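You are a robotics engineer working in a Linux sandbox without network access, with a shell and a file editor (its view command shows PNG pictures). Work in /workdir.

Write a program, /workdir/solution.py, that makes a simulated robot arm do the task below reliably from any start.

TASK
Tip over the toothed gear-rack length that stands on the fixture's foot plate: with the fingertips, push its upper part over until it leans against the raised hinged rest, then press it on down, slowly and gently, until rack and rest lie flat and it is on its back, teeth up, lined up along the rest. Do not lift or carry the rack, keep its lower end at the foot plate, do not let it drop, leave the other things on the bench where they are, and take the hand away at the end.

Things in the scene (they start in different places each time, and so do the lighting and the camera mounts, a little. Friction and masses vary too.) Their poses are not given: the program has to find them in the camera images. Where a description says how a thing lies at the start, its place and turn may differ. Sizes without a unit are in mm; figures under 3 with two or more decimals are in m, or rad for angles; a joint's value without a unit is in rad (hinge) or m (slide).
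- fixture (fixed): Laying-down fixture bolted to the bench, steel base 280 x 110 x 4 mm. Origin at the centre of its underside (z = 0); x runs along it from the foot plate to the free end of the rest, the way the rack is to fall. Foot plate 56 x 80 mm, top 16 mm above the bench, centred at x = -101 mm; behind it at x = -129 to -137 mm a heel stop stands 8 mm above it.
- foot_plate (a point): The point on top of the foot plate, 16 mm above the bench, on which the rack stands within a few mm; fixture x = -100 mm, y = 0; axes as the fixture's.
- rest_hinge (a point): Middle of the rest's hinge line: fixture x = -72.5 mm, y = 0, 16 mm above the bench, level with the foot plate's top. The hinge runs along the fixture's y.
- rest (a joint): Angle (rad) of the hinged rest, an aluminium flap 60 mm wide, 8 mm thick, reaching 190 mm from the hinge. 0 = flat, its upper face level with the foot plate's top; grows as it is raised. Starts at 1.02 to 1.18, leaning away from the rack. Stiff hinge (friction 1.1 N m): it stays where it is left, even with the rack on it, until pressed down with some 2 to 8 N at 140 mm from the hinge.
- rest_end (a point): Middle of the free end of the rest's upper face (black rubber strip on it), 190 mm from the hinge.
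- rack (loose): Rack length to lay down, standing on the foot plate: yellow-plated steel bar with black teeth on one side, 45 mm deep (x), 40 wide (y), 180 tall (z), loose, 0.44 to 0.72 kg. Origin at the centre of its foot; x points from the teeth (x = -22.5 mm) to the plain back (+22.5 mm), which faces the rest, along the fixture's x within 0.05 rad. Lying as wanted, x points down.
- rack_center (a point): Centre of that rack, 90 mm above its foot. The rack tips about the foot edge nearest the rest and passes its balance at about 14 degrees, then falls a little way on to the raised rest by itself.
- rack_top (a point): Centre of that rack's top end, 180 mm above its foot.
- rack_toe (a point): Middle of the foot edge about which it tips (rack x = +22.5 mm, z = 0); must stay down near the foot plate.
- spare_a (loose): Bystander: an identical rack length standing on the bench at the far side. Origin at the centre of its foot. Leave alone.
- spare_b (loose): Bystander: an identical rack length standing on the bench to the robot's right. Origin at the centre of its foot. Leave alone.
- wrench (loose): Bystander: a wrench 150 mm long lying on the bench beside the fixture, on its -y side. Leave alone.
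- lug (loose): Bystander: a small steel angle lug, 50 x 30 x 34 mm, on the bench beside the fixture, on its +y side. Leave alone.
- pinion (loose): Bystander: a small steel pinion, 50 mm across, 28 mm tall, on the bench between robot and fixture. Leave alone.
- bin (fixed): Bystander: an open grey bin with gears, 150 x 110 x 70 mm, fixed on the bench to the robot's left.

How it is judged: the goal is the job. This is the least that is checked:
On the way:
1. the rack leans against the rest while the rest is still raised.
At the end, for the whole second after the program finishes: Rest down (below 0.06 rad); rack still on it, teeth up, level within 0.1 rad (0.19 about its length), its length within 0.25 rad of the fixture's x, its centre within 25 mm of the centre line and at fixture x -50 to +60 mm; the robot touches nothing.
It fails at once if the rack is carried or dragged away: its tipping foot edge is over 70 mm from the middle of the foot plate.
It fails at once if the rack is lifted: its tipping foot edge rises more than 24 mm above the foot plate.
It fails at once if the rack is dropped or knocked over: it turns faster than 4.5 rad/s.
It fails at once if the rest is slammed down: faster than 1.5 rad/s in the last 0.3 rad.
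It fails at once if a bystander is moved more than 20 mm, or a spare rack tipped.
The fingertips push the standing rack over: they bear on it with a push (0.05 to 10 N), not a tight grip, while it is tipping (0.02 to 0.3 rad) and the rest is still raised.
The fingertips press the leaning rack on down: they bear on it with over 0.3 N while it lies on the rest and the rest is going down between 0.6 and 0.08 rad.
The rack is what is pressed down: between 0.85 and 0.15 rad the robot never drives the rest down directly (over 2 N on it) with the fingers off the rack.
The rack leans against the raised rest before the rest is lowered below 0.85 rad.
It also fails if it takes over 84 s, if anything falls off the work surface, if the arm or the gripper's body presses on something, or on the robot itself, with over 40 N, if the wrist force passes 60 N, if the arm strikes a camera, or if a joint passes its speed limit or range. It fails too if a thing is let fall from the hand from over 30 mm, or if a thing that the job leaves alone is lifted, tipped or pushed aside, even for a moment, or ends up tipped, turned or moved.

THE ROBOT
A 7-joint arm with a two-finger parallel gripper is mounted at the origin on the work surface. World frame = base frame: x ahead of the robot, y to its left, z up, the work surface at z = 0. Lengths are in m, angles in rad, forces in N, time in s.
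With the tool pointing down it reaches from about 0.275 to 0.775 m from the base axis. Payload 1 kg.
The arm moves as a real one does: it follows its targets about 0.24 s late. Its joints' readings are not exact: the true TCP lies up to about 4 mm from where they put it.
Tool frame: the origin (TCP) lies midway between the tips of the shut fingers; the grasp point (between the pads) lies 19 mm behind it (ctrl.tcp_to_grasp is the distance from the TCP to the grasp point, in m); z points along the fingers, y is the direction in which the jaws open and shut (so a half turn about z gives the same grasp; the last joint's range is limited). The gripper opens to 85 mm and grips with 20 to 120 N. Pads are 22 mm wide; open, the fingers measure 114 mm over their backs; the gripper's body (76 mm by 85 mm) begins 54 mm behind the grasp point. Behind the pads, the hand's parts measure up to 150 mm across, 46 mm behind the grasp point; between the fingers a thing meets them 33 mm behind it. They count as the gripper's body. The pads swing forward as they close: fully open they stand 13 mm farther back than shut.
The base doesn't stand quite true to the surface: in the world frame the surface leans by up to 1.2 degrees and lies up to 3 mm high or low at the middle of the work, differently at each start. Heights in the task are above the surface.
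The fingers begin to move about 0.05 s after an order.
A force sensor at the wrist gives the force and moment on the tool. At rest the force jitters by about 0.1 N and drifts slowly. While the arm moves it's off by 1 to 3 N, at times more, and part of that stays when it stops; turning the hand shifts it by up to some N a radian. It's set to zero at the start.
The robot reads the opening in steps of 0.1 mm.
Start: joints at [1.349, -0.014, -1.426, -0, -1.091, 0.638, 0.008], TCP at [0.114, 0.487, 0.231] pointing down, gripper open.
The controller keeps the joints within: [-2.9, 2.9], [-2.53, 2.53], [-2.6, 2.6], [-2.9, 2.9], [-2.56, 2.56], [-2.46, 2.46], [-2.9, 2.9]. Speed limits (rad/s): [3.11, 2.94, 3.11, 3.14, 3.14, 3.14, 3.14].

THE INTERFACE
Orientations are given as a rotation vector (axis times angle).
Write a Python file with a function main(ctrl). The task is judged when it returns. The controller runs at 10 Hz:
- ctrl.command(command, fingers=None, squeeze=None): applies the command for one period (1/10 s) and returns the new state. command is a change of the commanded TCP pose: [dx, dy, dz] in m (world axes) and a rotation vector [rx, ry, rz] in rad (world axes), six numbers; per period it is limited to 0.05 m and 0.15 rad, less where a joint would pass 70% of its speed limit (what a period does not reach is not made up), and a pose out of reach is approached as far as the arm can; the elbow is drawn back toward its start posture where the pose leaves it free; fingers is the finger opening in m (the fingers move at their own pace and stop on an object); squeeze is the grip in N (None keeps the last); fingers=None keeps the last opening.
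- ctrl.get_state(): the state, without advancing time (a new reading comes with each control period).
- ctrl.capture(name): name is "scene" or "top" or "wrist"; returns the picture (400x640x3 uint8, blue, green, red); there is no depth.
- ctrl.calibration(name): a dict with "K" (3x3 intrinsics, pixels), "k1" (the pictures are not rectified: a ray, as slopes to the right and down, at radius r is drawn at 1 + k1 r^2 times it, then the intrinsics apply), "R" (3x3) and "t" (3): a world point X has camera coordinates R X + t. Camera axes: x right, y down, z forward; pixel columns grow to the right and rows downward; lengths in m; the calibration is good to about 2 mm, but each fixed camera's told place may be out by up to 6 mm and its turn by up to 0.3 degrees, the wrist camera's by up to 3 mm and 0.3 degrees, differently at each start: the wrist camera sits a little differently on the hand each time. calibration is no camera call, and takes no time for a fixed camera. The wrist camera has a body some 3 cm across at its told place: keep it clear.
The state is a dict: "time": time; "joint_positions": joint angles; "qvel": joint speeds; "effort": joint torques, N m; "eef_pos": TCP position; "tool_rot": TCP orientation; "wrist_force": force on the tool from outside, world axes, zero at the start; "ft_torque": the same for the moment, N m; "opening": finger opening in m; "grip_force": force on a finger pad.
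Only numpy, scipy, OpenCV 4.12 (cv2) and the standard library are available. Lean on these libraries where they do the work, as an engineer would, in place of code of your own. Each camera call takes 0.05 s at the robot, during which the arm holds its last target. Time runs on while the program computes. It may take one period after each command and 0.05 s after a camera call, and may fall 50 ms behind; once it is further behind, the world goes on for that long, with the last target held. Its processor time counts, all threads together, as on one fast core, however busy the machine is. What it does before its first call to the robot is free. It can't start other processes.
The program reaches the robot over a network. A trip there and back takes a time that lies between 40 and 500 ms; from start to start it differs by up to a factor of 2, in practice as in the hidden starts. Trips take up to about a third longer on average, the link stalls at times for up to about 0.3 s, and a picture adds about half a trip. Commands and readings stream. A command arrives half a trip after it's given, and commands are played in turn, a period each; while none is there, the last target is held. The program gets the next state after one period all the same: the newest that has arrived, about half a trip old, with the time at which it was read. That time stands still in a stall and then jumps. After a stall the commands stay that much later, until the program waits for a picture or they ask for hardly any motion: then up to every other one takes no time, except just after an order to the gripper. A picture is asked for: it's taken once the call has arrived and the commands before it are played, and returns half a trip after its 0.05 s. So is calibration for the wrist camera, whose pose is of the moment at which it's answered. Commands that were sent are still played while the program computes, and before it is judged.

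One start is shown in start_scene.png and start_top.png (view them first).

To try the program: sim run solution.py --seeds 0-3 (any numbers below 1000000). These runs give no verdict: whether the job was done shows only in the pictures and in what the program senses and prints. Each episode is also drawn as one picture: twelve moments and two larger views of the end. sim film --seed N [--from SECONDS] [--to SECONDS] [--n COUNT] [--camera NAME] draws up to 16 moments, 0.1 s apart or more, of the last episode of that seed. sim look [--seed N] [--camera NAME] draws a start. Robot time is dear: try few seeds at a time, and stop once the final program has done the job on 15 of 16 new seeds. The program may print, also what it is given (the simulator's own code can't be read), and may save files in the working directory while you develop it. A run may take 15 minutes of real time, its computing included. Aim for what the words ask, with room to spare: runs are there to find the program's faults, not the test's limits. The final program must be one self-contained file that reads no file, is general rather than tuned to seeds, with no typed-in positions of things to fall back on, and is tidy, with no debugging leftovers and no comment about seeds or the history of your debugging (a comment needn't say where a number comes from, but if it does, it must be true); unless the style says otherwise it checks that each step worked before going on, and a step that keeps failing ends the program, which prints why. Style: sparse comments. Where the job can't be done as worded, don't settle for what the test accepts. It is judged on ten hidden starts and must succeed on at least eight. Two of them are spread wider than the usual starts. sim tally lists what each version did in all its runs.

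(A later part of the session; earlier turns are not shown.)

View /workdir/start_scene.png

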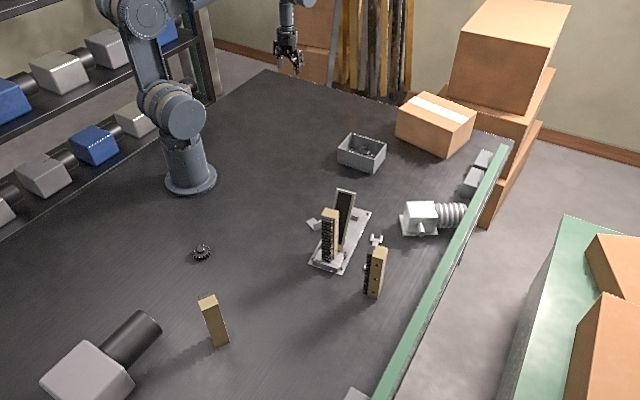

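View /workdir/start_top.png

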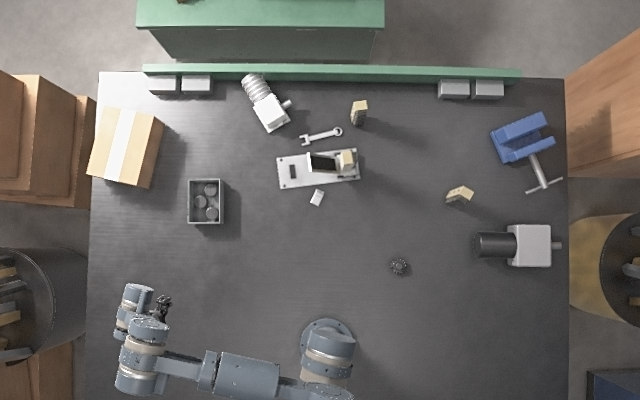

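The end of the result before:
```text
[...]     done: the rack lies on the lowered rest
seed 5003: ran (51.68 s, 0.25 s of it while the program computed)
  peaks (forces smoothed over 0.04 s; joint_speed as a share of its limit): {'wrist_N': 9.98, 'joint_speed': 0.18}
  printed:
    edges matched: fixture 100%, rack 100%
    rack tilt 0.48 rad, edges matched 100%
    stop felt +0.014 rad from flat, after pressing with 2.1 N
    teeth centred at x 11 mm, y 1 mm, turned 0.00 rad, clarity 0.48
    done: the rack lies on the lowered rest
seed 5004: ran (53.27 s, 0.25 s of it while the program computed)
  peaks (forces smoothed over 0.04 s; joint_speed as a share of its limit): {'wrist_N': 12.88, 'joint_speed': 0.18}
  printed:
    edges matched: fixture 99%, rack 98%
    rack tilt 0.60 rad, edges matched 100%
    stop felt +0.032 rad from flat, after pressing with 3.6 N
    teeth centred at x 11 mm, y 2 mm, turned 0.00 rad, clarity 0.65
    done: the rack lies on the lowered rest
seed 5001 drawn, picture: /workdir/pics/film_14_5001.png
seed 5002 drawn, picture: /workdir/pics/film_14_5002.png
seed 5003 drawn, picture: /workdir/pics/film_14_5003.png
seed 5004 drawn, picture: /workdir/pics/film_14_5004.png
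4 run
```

```bash
cd /workdir; sim run solution.py --seeds 5005-5010
```

View /workdir/pics/film_14_5004.png

```text
seed 5005: ran (54.5 s, 0.24 s of it while the program computed)
  peaks (forces smoothed over 0.04 s; joint_speed as a share of its limit): {'wrist_N': 10.61, 'joint_speed': 0.16}
  printed:
    edges matched: fixture 100%, rack 92%
    rack tilt 0.57 rad, edges matched 100%
    stop felt +0.040 rad from flat, after pressing with 3.2 N
    teeth centred at x 15 mm, y -2 mm, turned 0.00 rad, clarity 0.57
    done: the rack lies on the lowered rest
seed 5006: ran (50.83 s, 0.25 s of it while the program computed)
  peaks (forces smoothed over 0.04 s; joint_speed as a share of its limit): {'wrist_N': 10.46, 'joint_speed': 0.17}
  printed:
    edges matched: fixture 98%, rack 94%
    rack tilt 0.52 rad, edges matched 100%
    stop felt +0.007 rad from flat, after pressing with 2.5 N
    teeth centred at x 11 mm, y 5 mm, turned 0.02 rad, clarity 0.53
    done: the rack lies on the lowered rest
seed 5007: ran (53.93 s, 0.25 s of it while the program computed)
  peaks (forces smoothed over 0.04 s; joint_speed as a share of its limit): {'wrist_N': 12.8, 'joint_speed': 0.16}
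  printed:
    edges matched: fixture 99%, rack 79%
    rack tilt 0.51 rad, edges matched 100%
    stop felt +0.030 rad from flat, after pressing with 3.5 N
    teeth centred at x 12 mm, y -4 mm, turned 0.00 rad, clarity 0.55
    done: the rack lies on the lowered rest
seed 5008: ran (55.48 s, 0.23 s of it while the program computed)
  peaks (forces smoothed over 0.04 s; joint_speed as a share of its limit): {'wrist_N': 12.06, 'joint_speed': 0.16}
  printed:
    edges matched: fixture 86%, rack 88%
    rack tilt 0.60 rad, edges matched 100%
    stop felt +0.042 rad from flat, after pressing with 3.7 N
    teeth centred at x 13 mm, y 2 mm, turned 0.00 rad, clarity 0.57
    done: the rack lies on the lowered rest
seed 5009: ran (52.96 s, 0.26 s of it while the program computed)
  peaks (forces smoothed over 0.04 s; joint_speed as a share of its limit): {'wrist_N': 11.01, 'joint_speed': 0.17}
  printed:
    edges matched: fixture 100%, rack 98%
    rack tilt 0.48 rad, edges matched 100%
    stop felt +0.028 rad from flat, after pressing with 3.0 N
    teeth centred at x 13 mm, y 1 mm, turned 0.00 rad, clarity 0.58
    done: the rack lies on the lowered rest
seed 5010: ran (53.94 s, 0.26 s of it while the program computed)
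  peaks (forces smoothed over 0.04 s; joint_speed as a share of its limit): {'wrist_N': 11.63, 'joint_speed': 0.17}
  printed:
    edges matched: fixture 100%, rack 98%
    rack tilt 0.46 rad, edges matched 100%
    stop felt +0.019 rad from flat, after pressing with 2.5 N
    teeth centred at x 12 mm, y -1 mm, turned 0.00 rad, clarity 0.59
    done: the rack lies on the lowered rest
seed 5005 drawn, picture: /workdir/pics/film_20_5005.png
seed 5006 drawn, picture: /workdir/pics/film_20_5006.png
seed 5007 drawn, picture: /workdir/pics/film_20_5007.png
seed 5008 drawn, picture: /workdir/pics/film_20_5008.png
seed 5009 drawn, picture: /workdir/pics/film_20_5009.png
seed 5010 drawn, picture: /workdir/pics/film_20_5010.png
6 run
```

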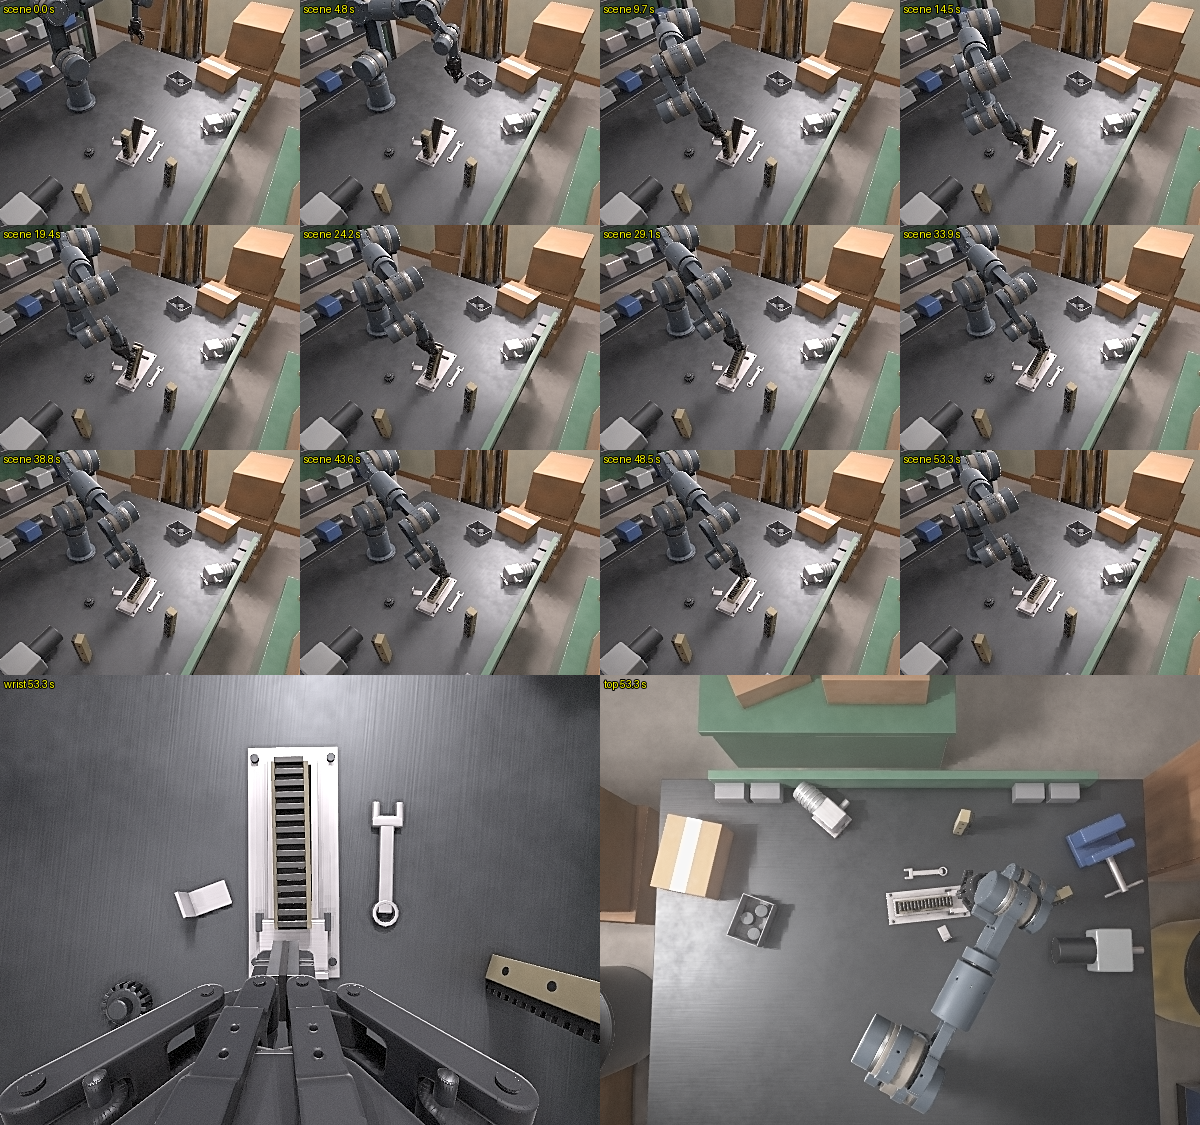

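```bash
cd /workdir; sim run solution.py --seeds 5011-5016; sim tally; python3 - <<'E'
import cv2,glob,numpy as np
t=[]
for s in range(5001,5017):
    im=cv2.imread(glob.glob(f'pics/film_*_{s}.png')[0])
    a,b=im[50:225,60:260],im[500:675,960:1160]
    w=cv2.resize(im[700:1000,150:450],(175,175),interpolation=cv2.INTER_AREA)
    x=np.hstack([a,b,w]).copy();cv2.putText(x,str(s),(2,14),0,.5,(0,255,255));t.append(x)
for k in range(2): cv2.imwrite(f'm{k}.png',cv2.resize(np.vstack([np.hstack(t[i:i+2]) for i in range(8*k,8*k+8,2)]),None,fx=1.6,fy=1.6,interpolation=cv2.INTER_CUBIC))
E
```

View /workdir/m0.png

View /workdir/m1.png

```text
seed 5011: ran (51.43 s, 0.26 s of it while the program computed)
  peaks (forces smoothed over 0.04 s; joint_speed as a share of its limit): {'wrist_N': 11.43, 'joint_speed': 0.17}
  printed:
    edges matched: fixture 98%, rack 100%
    rack tilt 0.56 rad, edges matched 100%
    stop felt +0.017 rad from flat, after pressing with 3.2 N
    teeth centred at x 15 mm, y -1 mm, turned 0.02 rad, clarity 0.55
    done: the rack lies on the lowered rest
seed 5012: ran (50.13 s, 0.25 s of it while the program computed)
  peaks (forces smoothed over 0.04 s; joint_speed as a share of its limit): {'wrist_N': 11.05, 'joint_speed': 0.17}
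  printed:
    edges matched: fixture 98%, rack 98%
    rack tilt 0.45 rad, edges matched 100%
    stop felt -0.001 rad from flat, after pressing with 2.9 N
    teeth centred at x 11 mm, y 1 mm, turned 0.00 rad, clarity 0.62
    done: the rack lies on the lowered rest
seed 5013: ran (54.83 s, 0.24 s of it while the program computed)
  peaks (forces smoothed over 0.04 s; joint_speed as a share of its limit): {'wrist_N': 13.12, 'joint_speed': 0.17}
  printed:
    edges matched: fixture 100%, rack 75%
    rack tilt 0.49 rad, edges matched 100%
    stop felt +0.036 rad from flat, after pressing with 3.7 N
    teeth centred at x 4 mm, y -0 mm, turned 0.00 rad, clarity 0.59
    done: the rack lies on the lowered rest
seed 5014: ran (54.79 s, 0.24 s of it while the program computed)
  peaks (forces smoothed over 0.04 s; joint_speed as a share of its limit): {'wrist_N': 11.87, 'joint_speed': 0.18}
  printed:
    edges matched: fixture 100%, rack 100%
    rack tilt 0.52 rad, edges matched 50%
    rack tilt 0.51 rad, edges matched 54%
    stop felt +0.016 rad from flat, after pressing with 3.6 N
    teeth centred at x 14 mm, y 1 mm, turned 0.00 rad, clarity 0.57
    done: the rack lies on the lowered rest
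seed 5015: ran (54.78 s, 0.26 s of it while the program computed)
  peaks (forces smoothed over 0.04 s; joint_speed as a share of its limit): {'wrist_N': 12.96, 'joint_speed': 0.18}
  printed:
    edges matched: fixture 96%, rack 100%
    rack tilt 0.51 rad, edges matched 100%
    stop felt +0.044 rad from flat, after pressing with 3.7 N
    teeth centred at x -1 mm, y 5 mm, turned 0.00 rad, clarity 0.50
    done: the rack lies on the lowered rest
seed 5016: ran (51.47 s, 0.24 s of it while the program computed)
  peaks (forces smoothed over 0.04 s; joint_speed as a share of its limit): {'wrist_N': 13.99, 'joint_speed': 0.18}
  printed:
    edges matched: fixture 100%, rack 83%
    rack tilt 0.56 rad, edges matched 100%
    stop felt +0.018 rad from flat, after pressing with 3.7 N
    teeth centred at x 16 mm, y 4 mm, turned 0.00 rad, clarity 0.58
    done: the rack lies on the lowered rest
seed 5011 drawn, picture: /workdir/pics/film_26_5011.png
seed 5012 drawn, picture: /workdir/pics/film_26_5012.png
seed 5013 drawn, picture: /workdir/pics/film_26_5013.png
seed 5014 drawn, picture: /workdir/pics/film_26_5014.png
seed 5015 drawn, picture: /workdir/pics/film_26_5015.png
seed 5016 drawn, picture: /workdir/pics/film_26_5016.png
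6 run
version 1, grab.py: 2 runs, on seeds 1-2; peak wrist force 0 N, highest fall 0 mm, largest shift of a thing to be left alone 0 mm
version 2, ex1.py: 2 runs, on seeds 1-2; peak wrist force 1 N, highest fall 0 mm, largest shift of a thing to be left alone 0 mm
version 3, dev.py: 1 runs, on seeds 2; peak wrist force 16 N, highest fall 0 mm, largest shift of a thing to be left alone 0 mm
version 4, dev.py: 3 runs, on seeds 1,10,37; peak wrist force 13 N, highest fall 0 mm, largest shift of a thing to be left alone 0 mm
version 5, dev.py: 2 runs, on seeds 26,28; peak wrist force 17 N, highest fall 0 mm, largest shift of a thing to be left alone 0 mm
version 6, solution.py as it stands: 16 runs, on seeds 5001-5016; peak wrist force 14 N, highest fall 0 mm, largest shift of a thing to be left alone 0 mm
```

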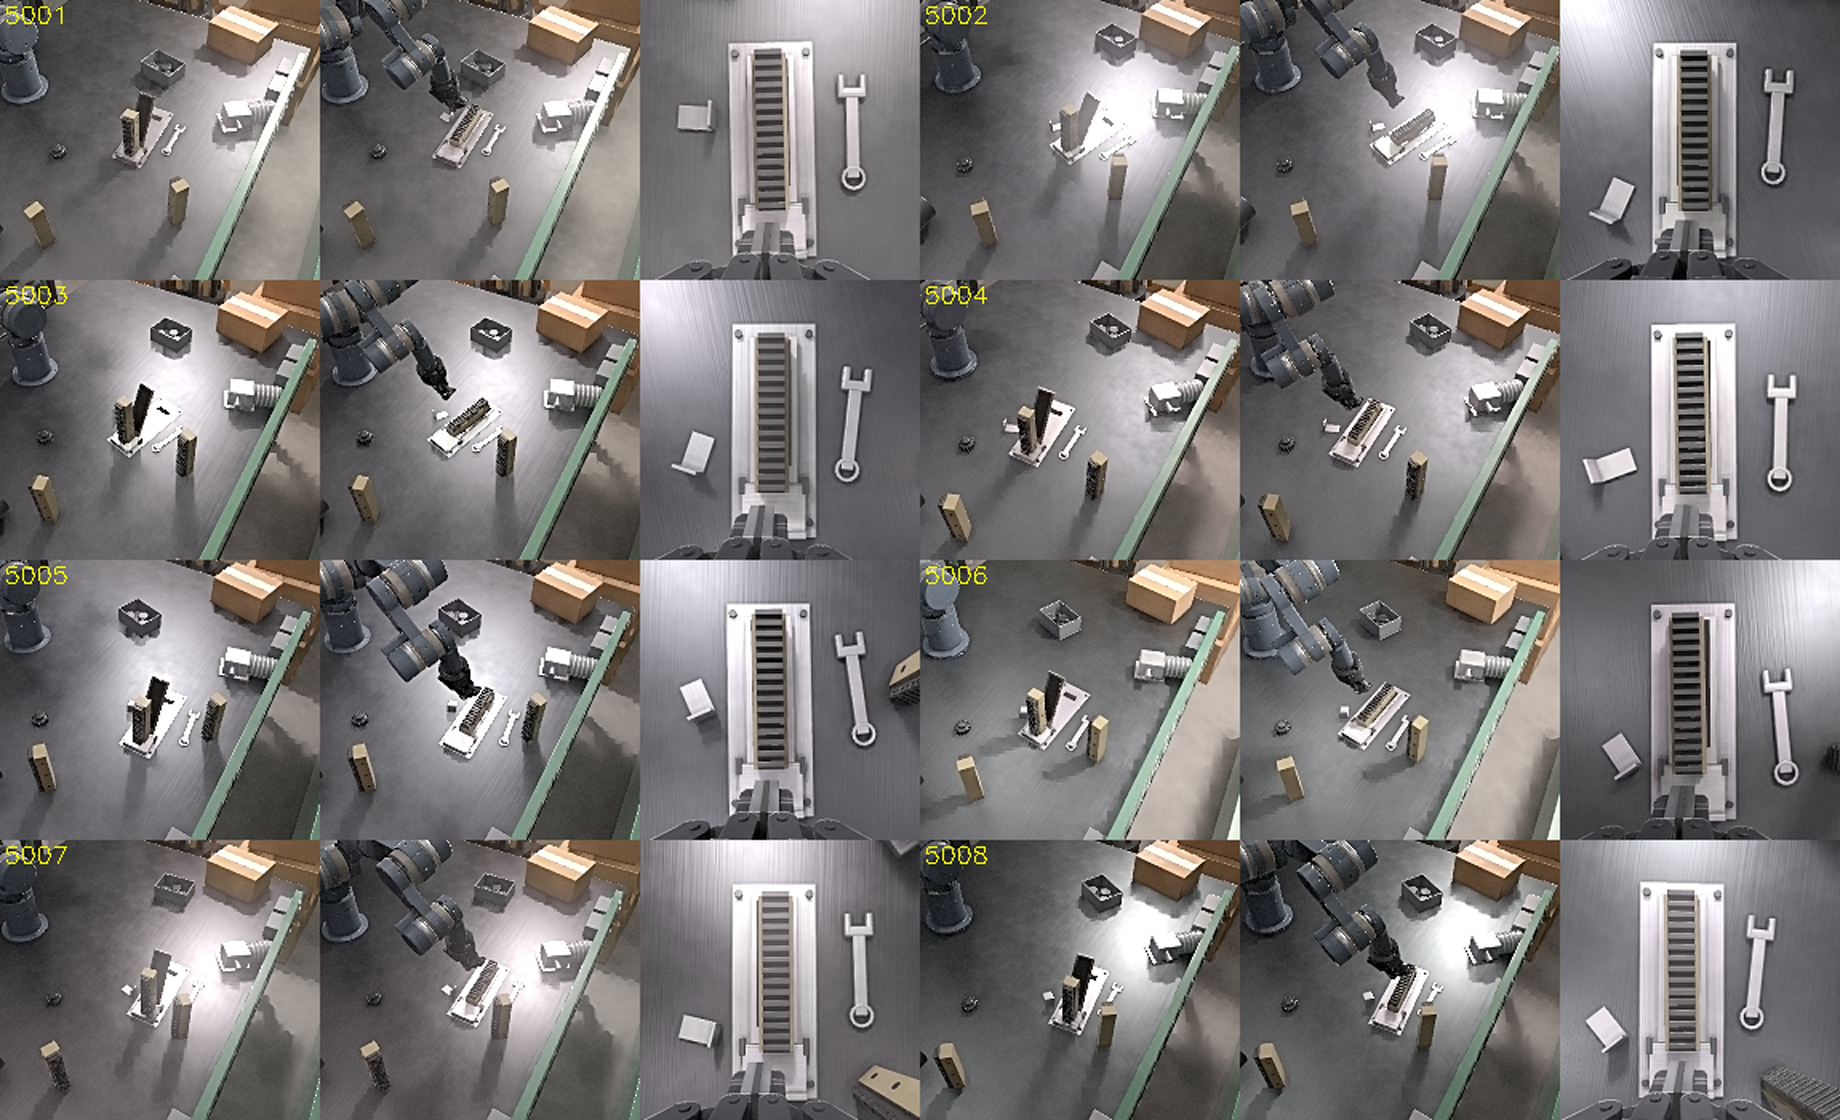

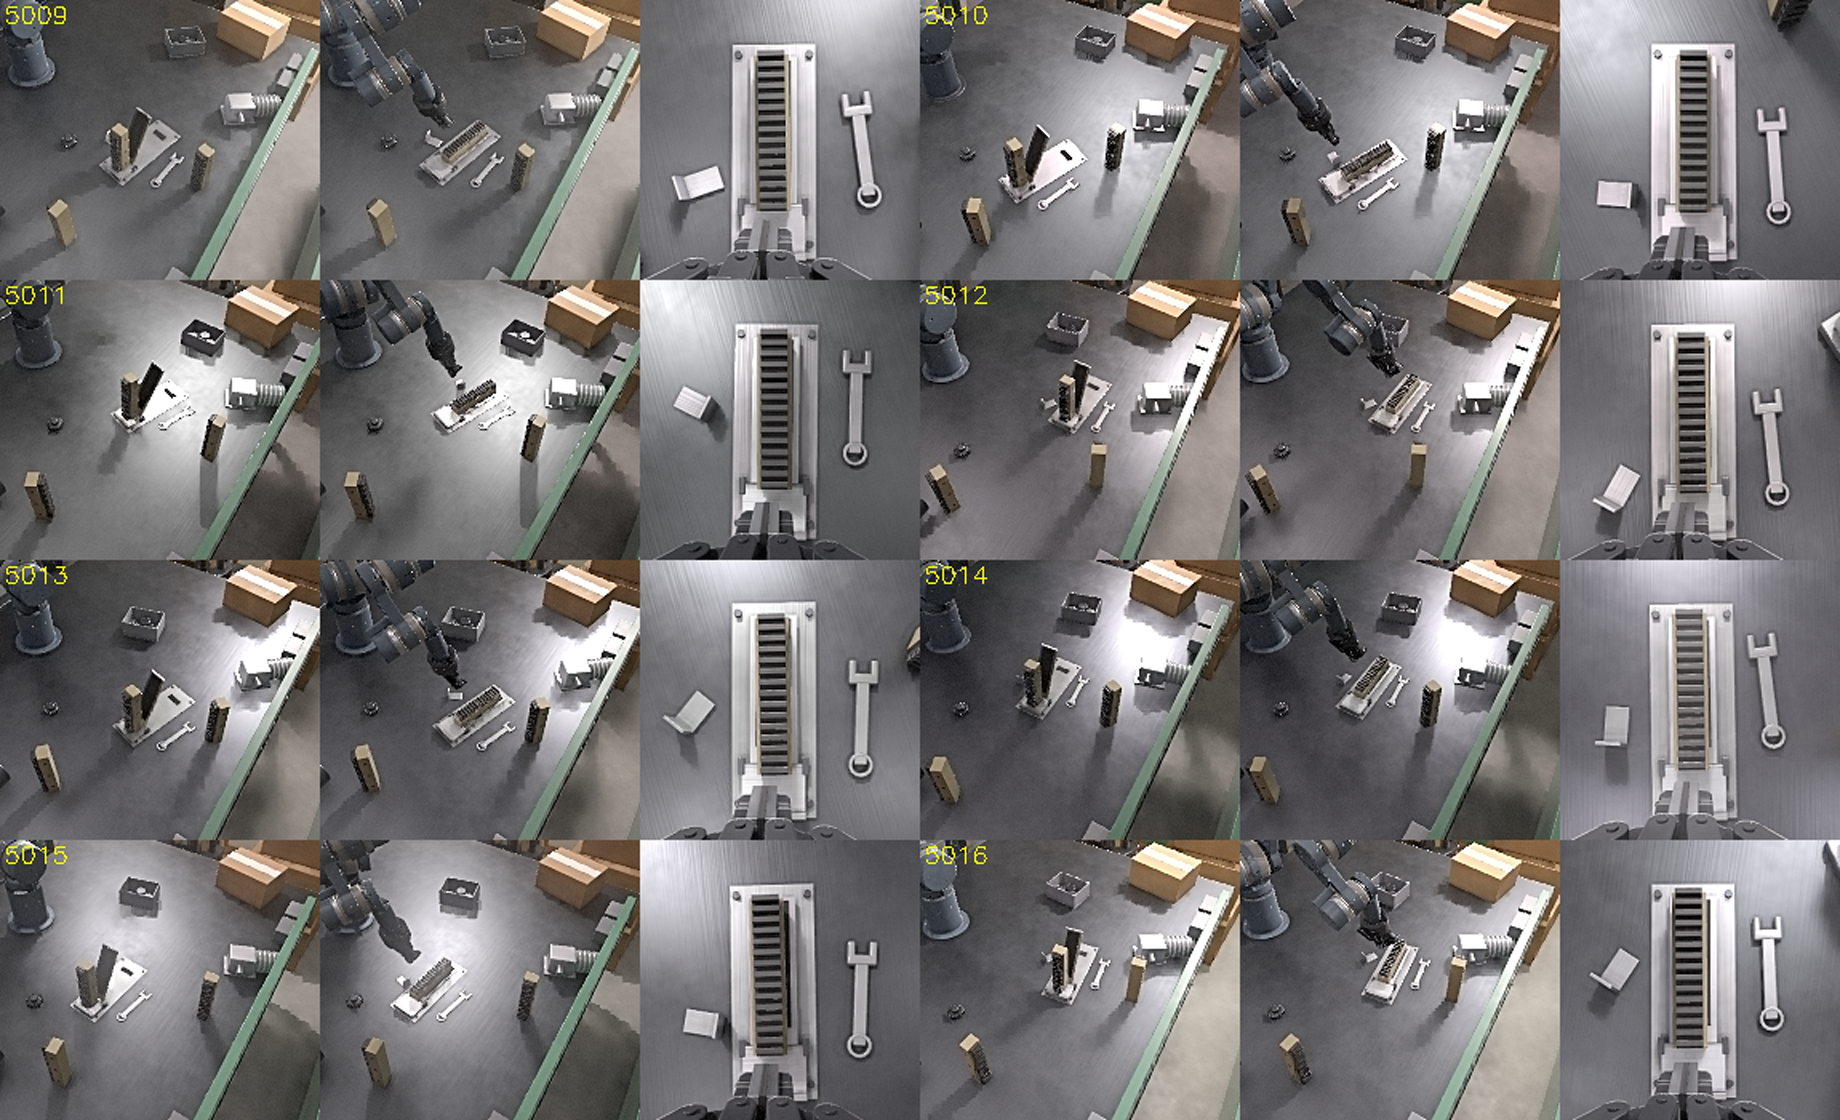

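```bash
cd /workdir; sim film --seed 5014 --from 18 --to 26 --n 4 --camera wrist; sim film --seed 5015 --from 19 --to 50 --n 16 --camera wrist
```

View /workdir/pics/part_4_5014.png

View /workdir/pics/part_5_5015.png

```text
picture: /workdir/pics/part_4_5014.png
picture: /workdir/pics/part_5_5015.png
```

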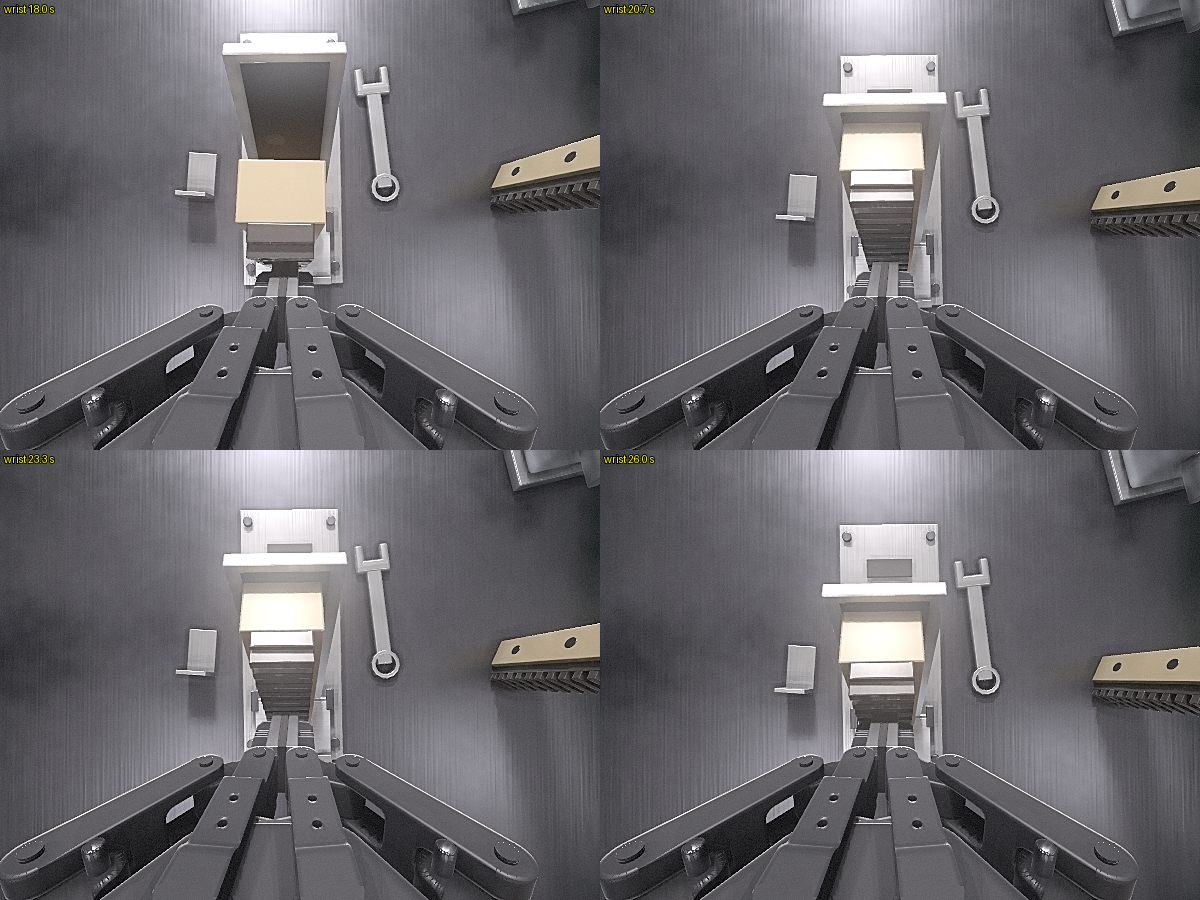

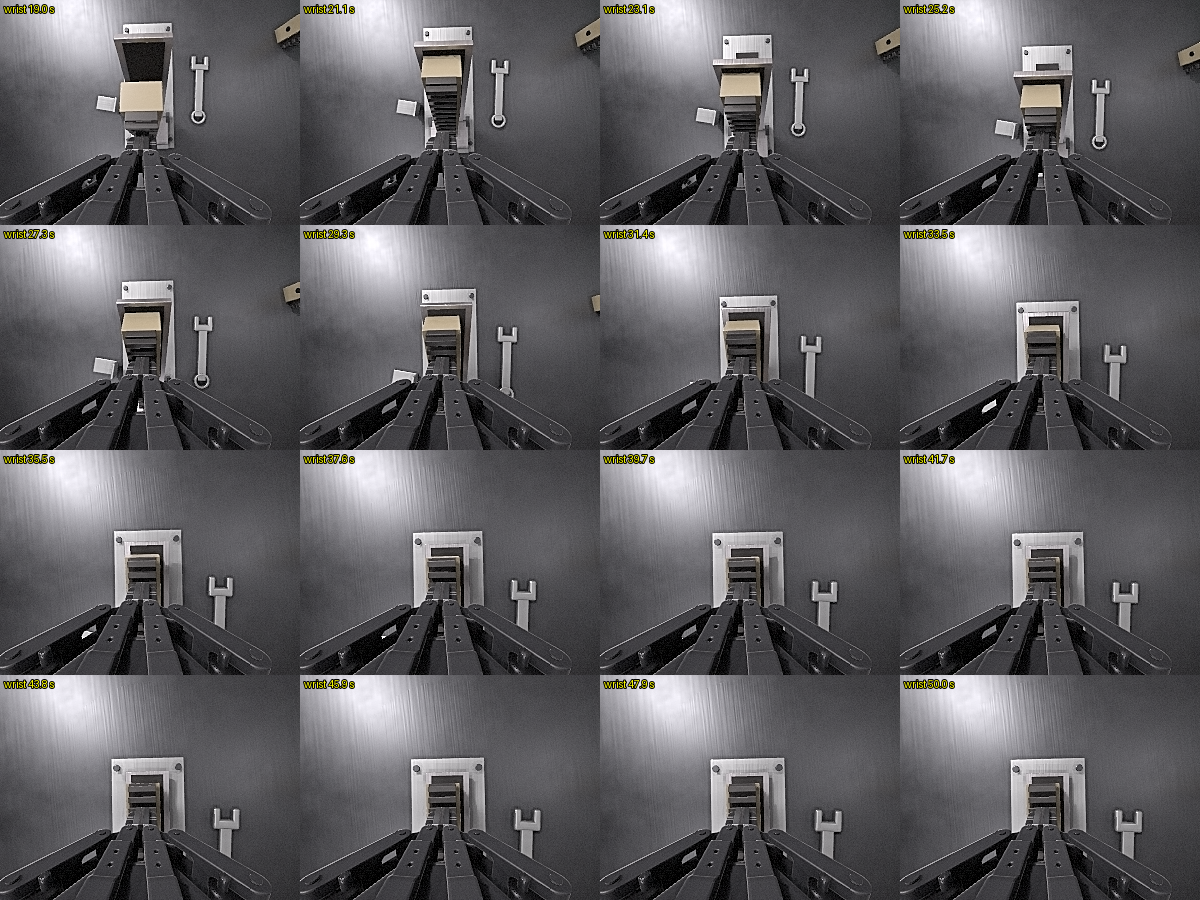

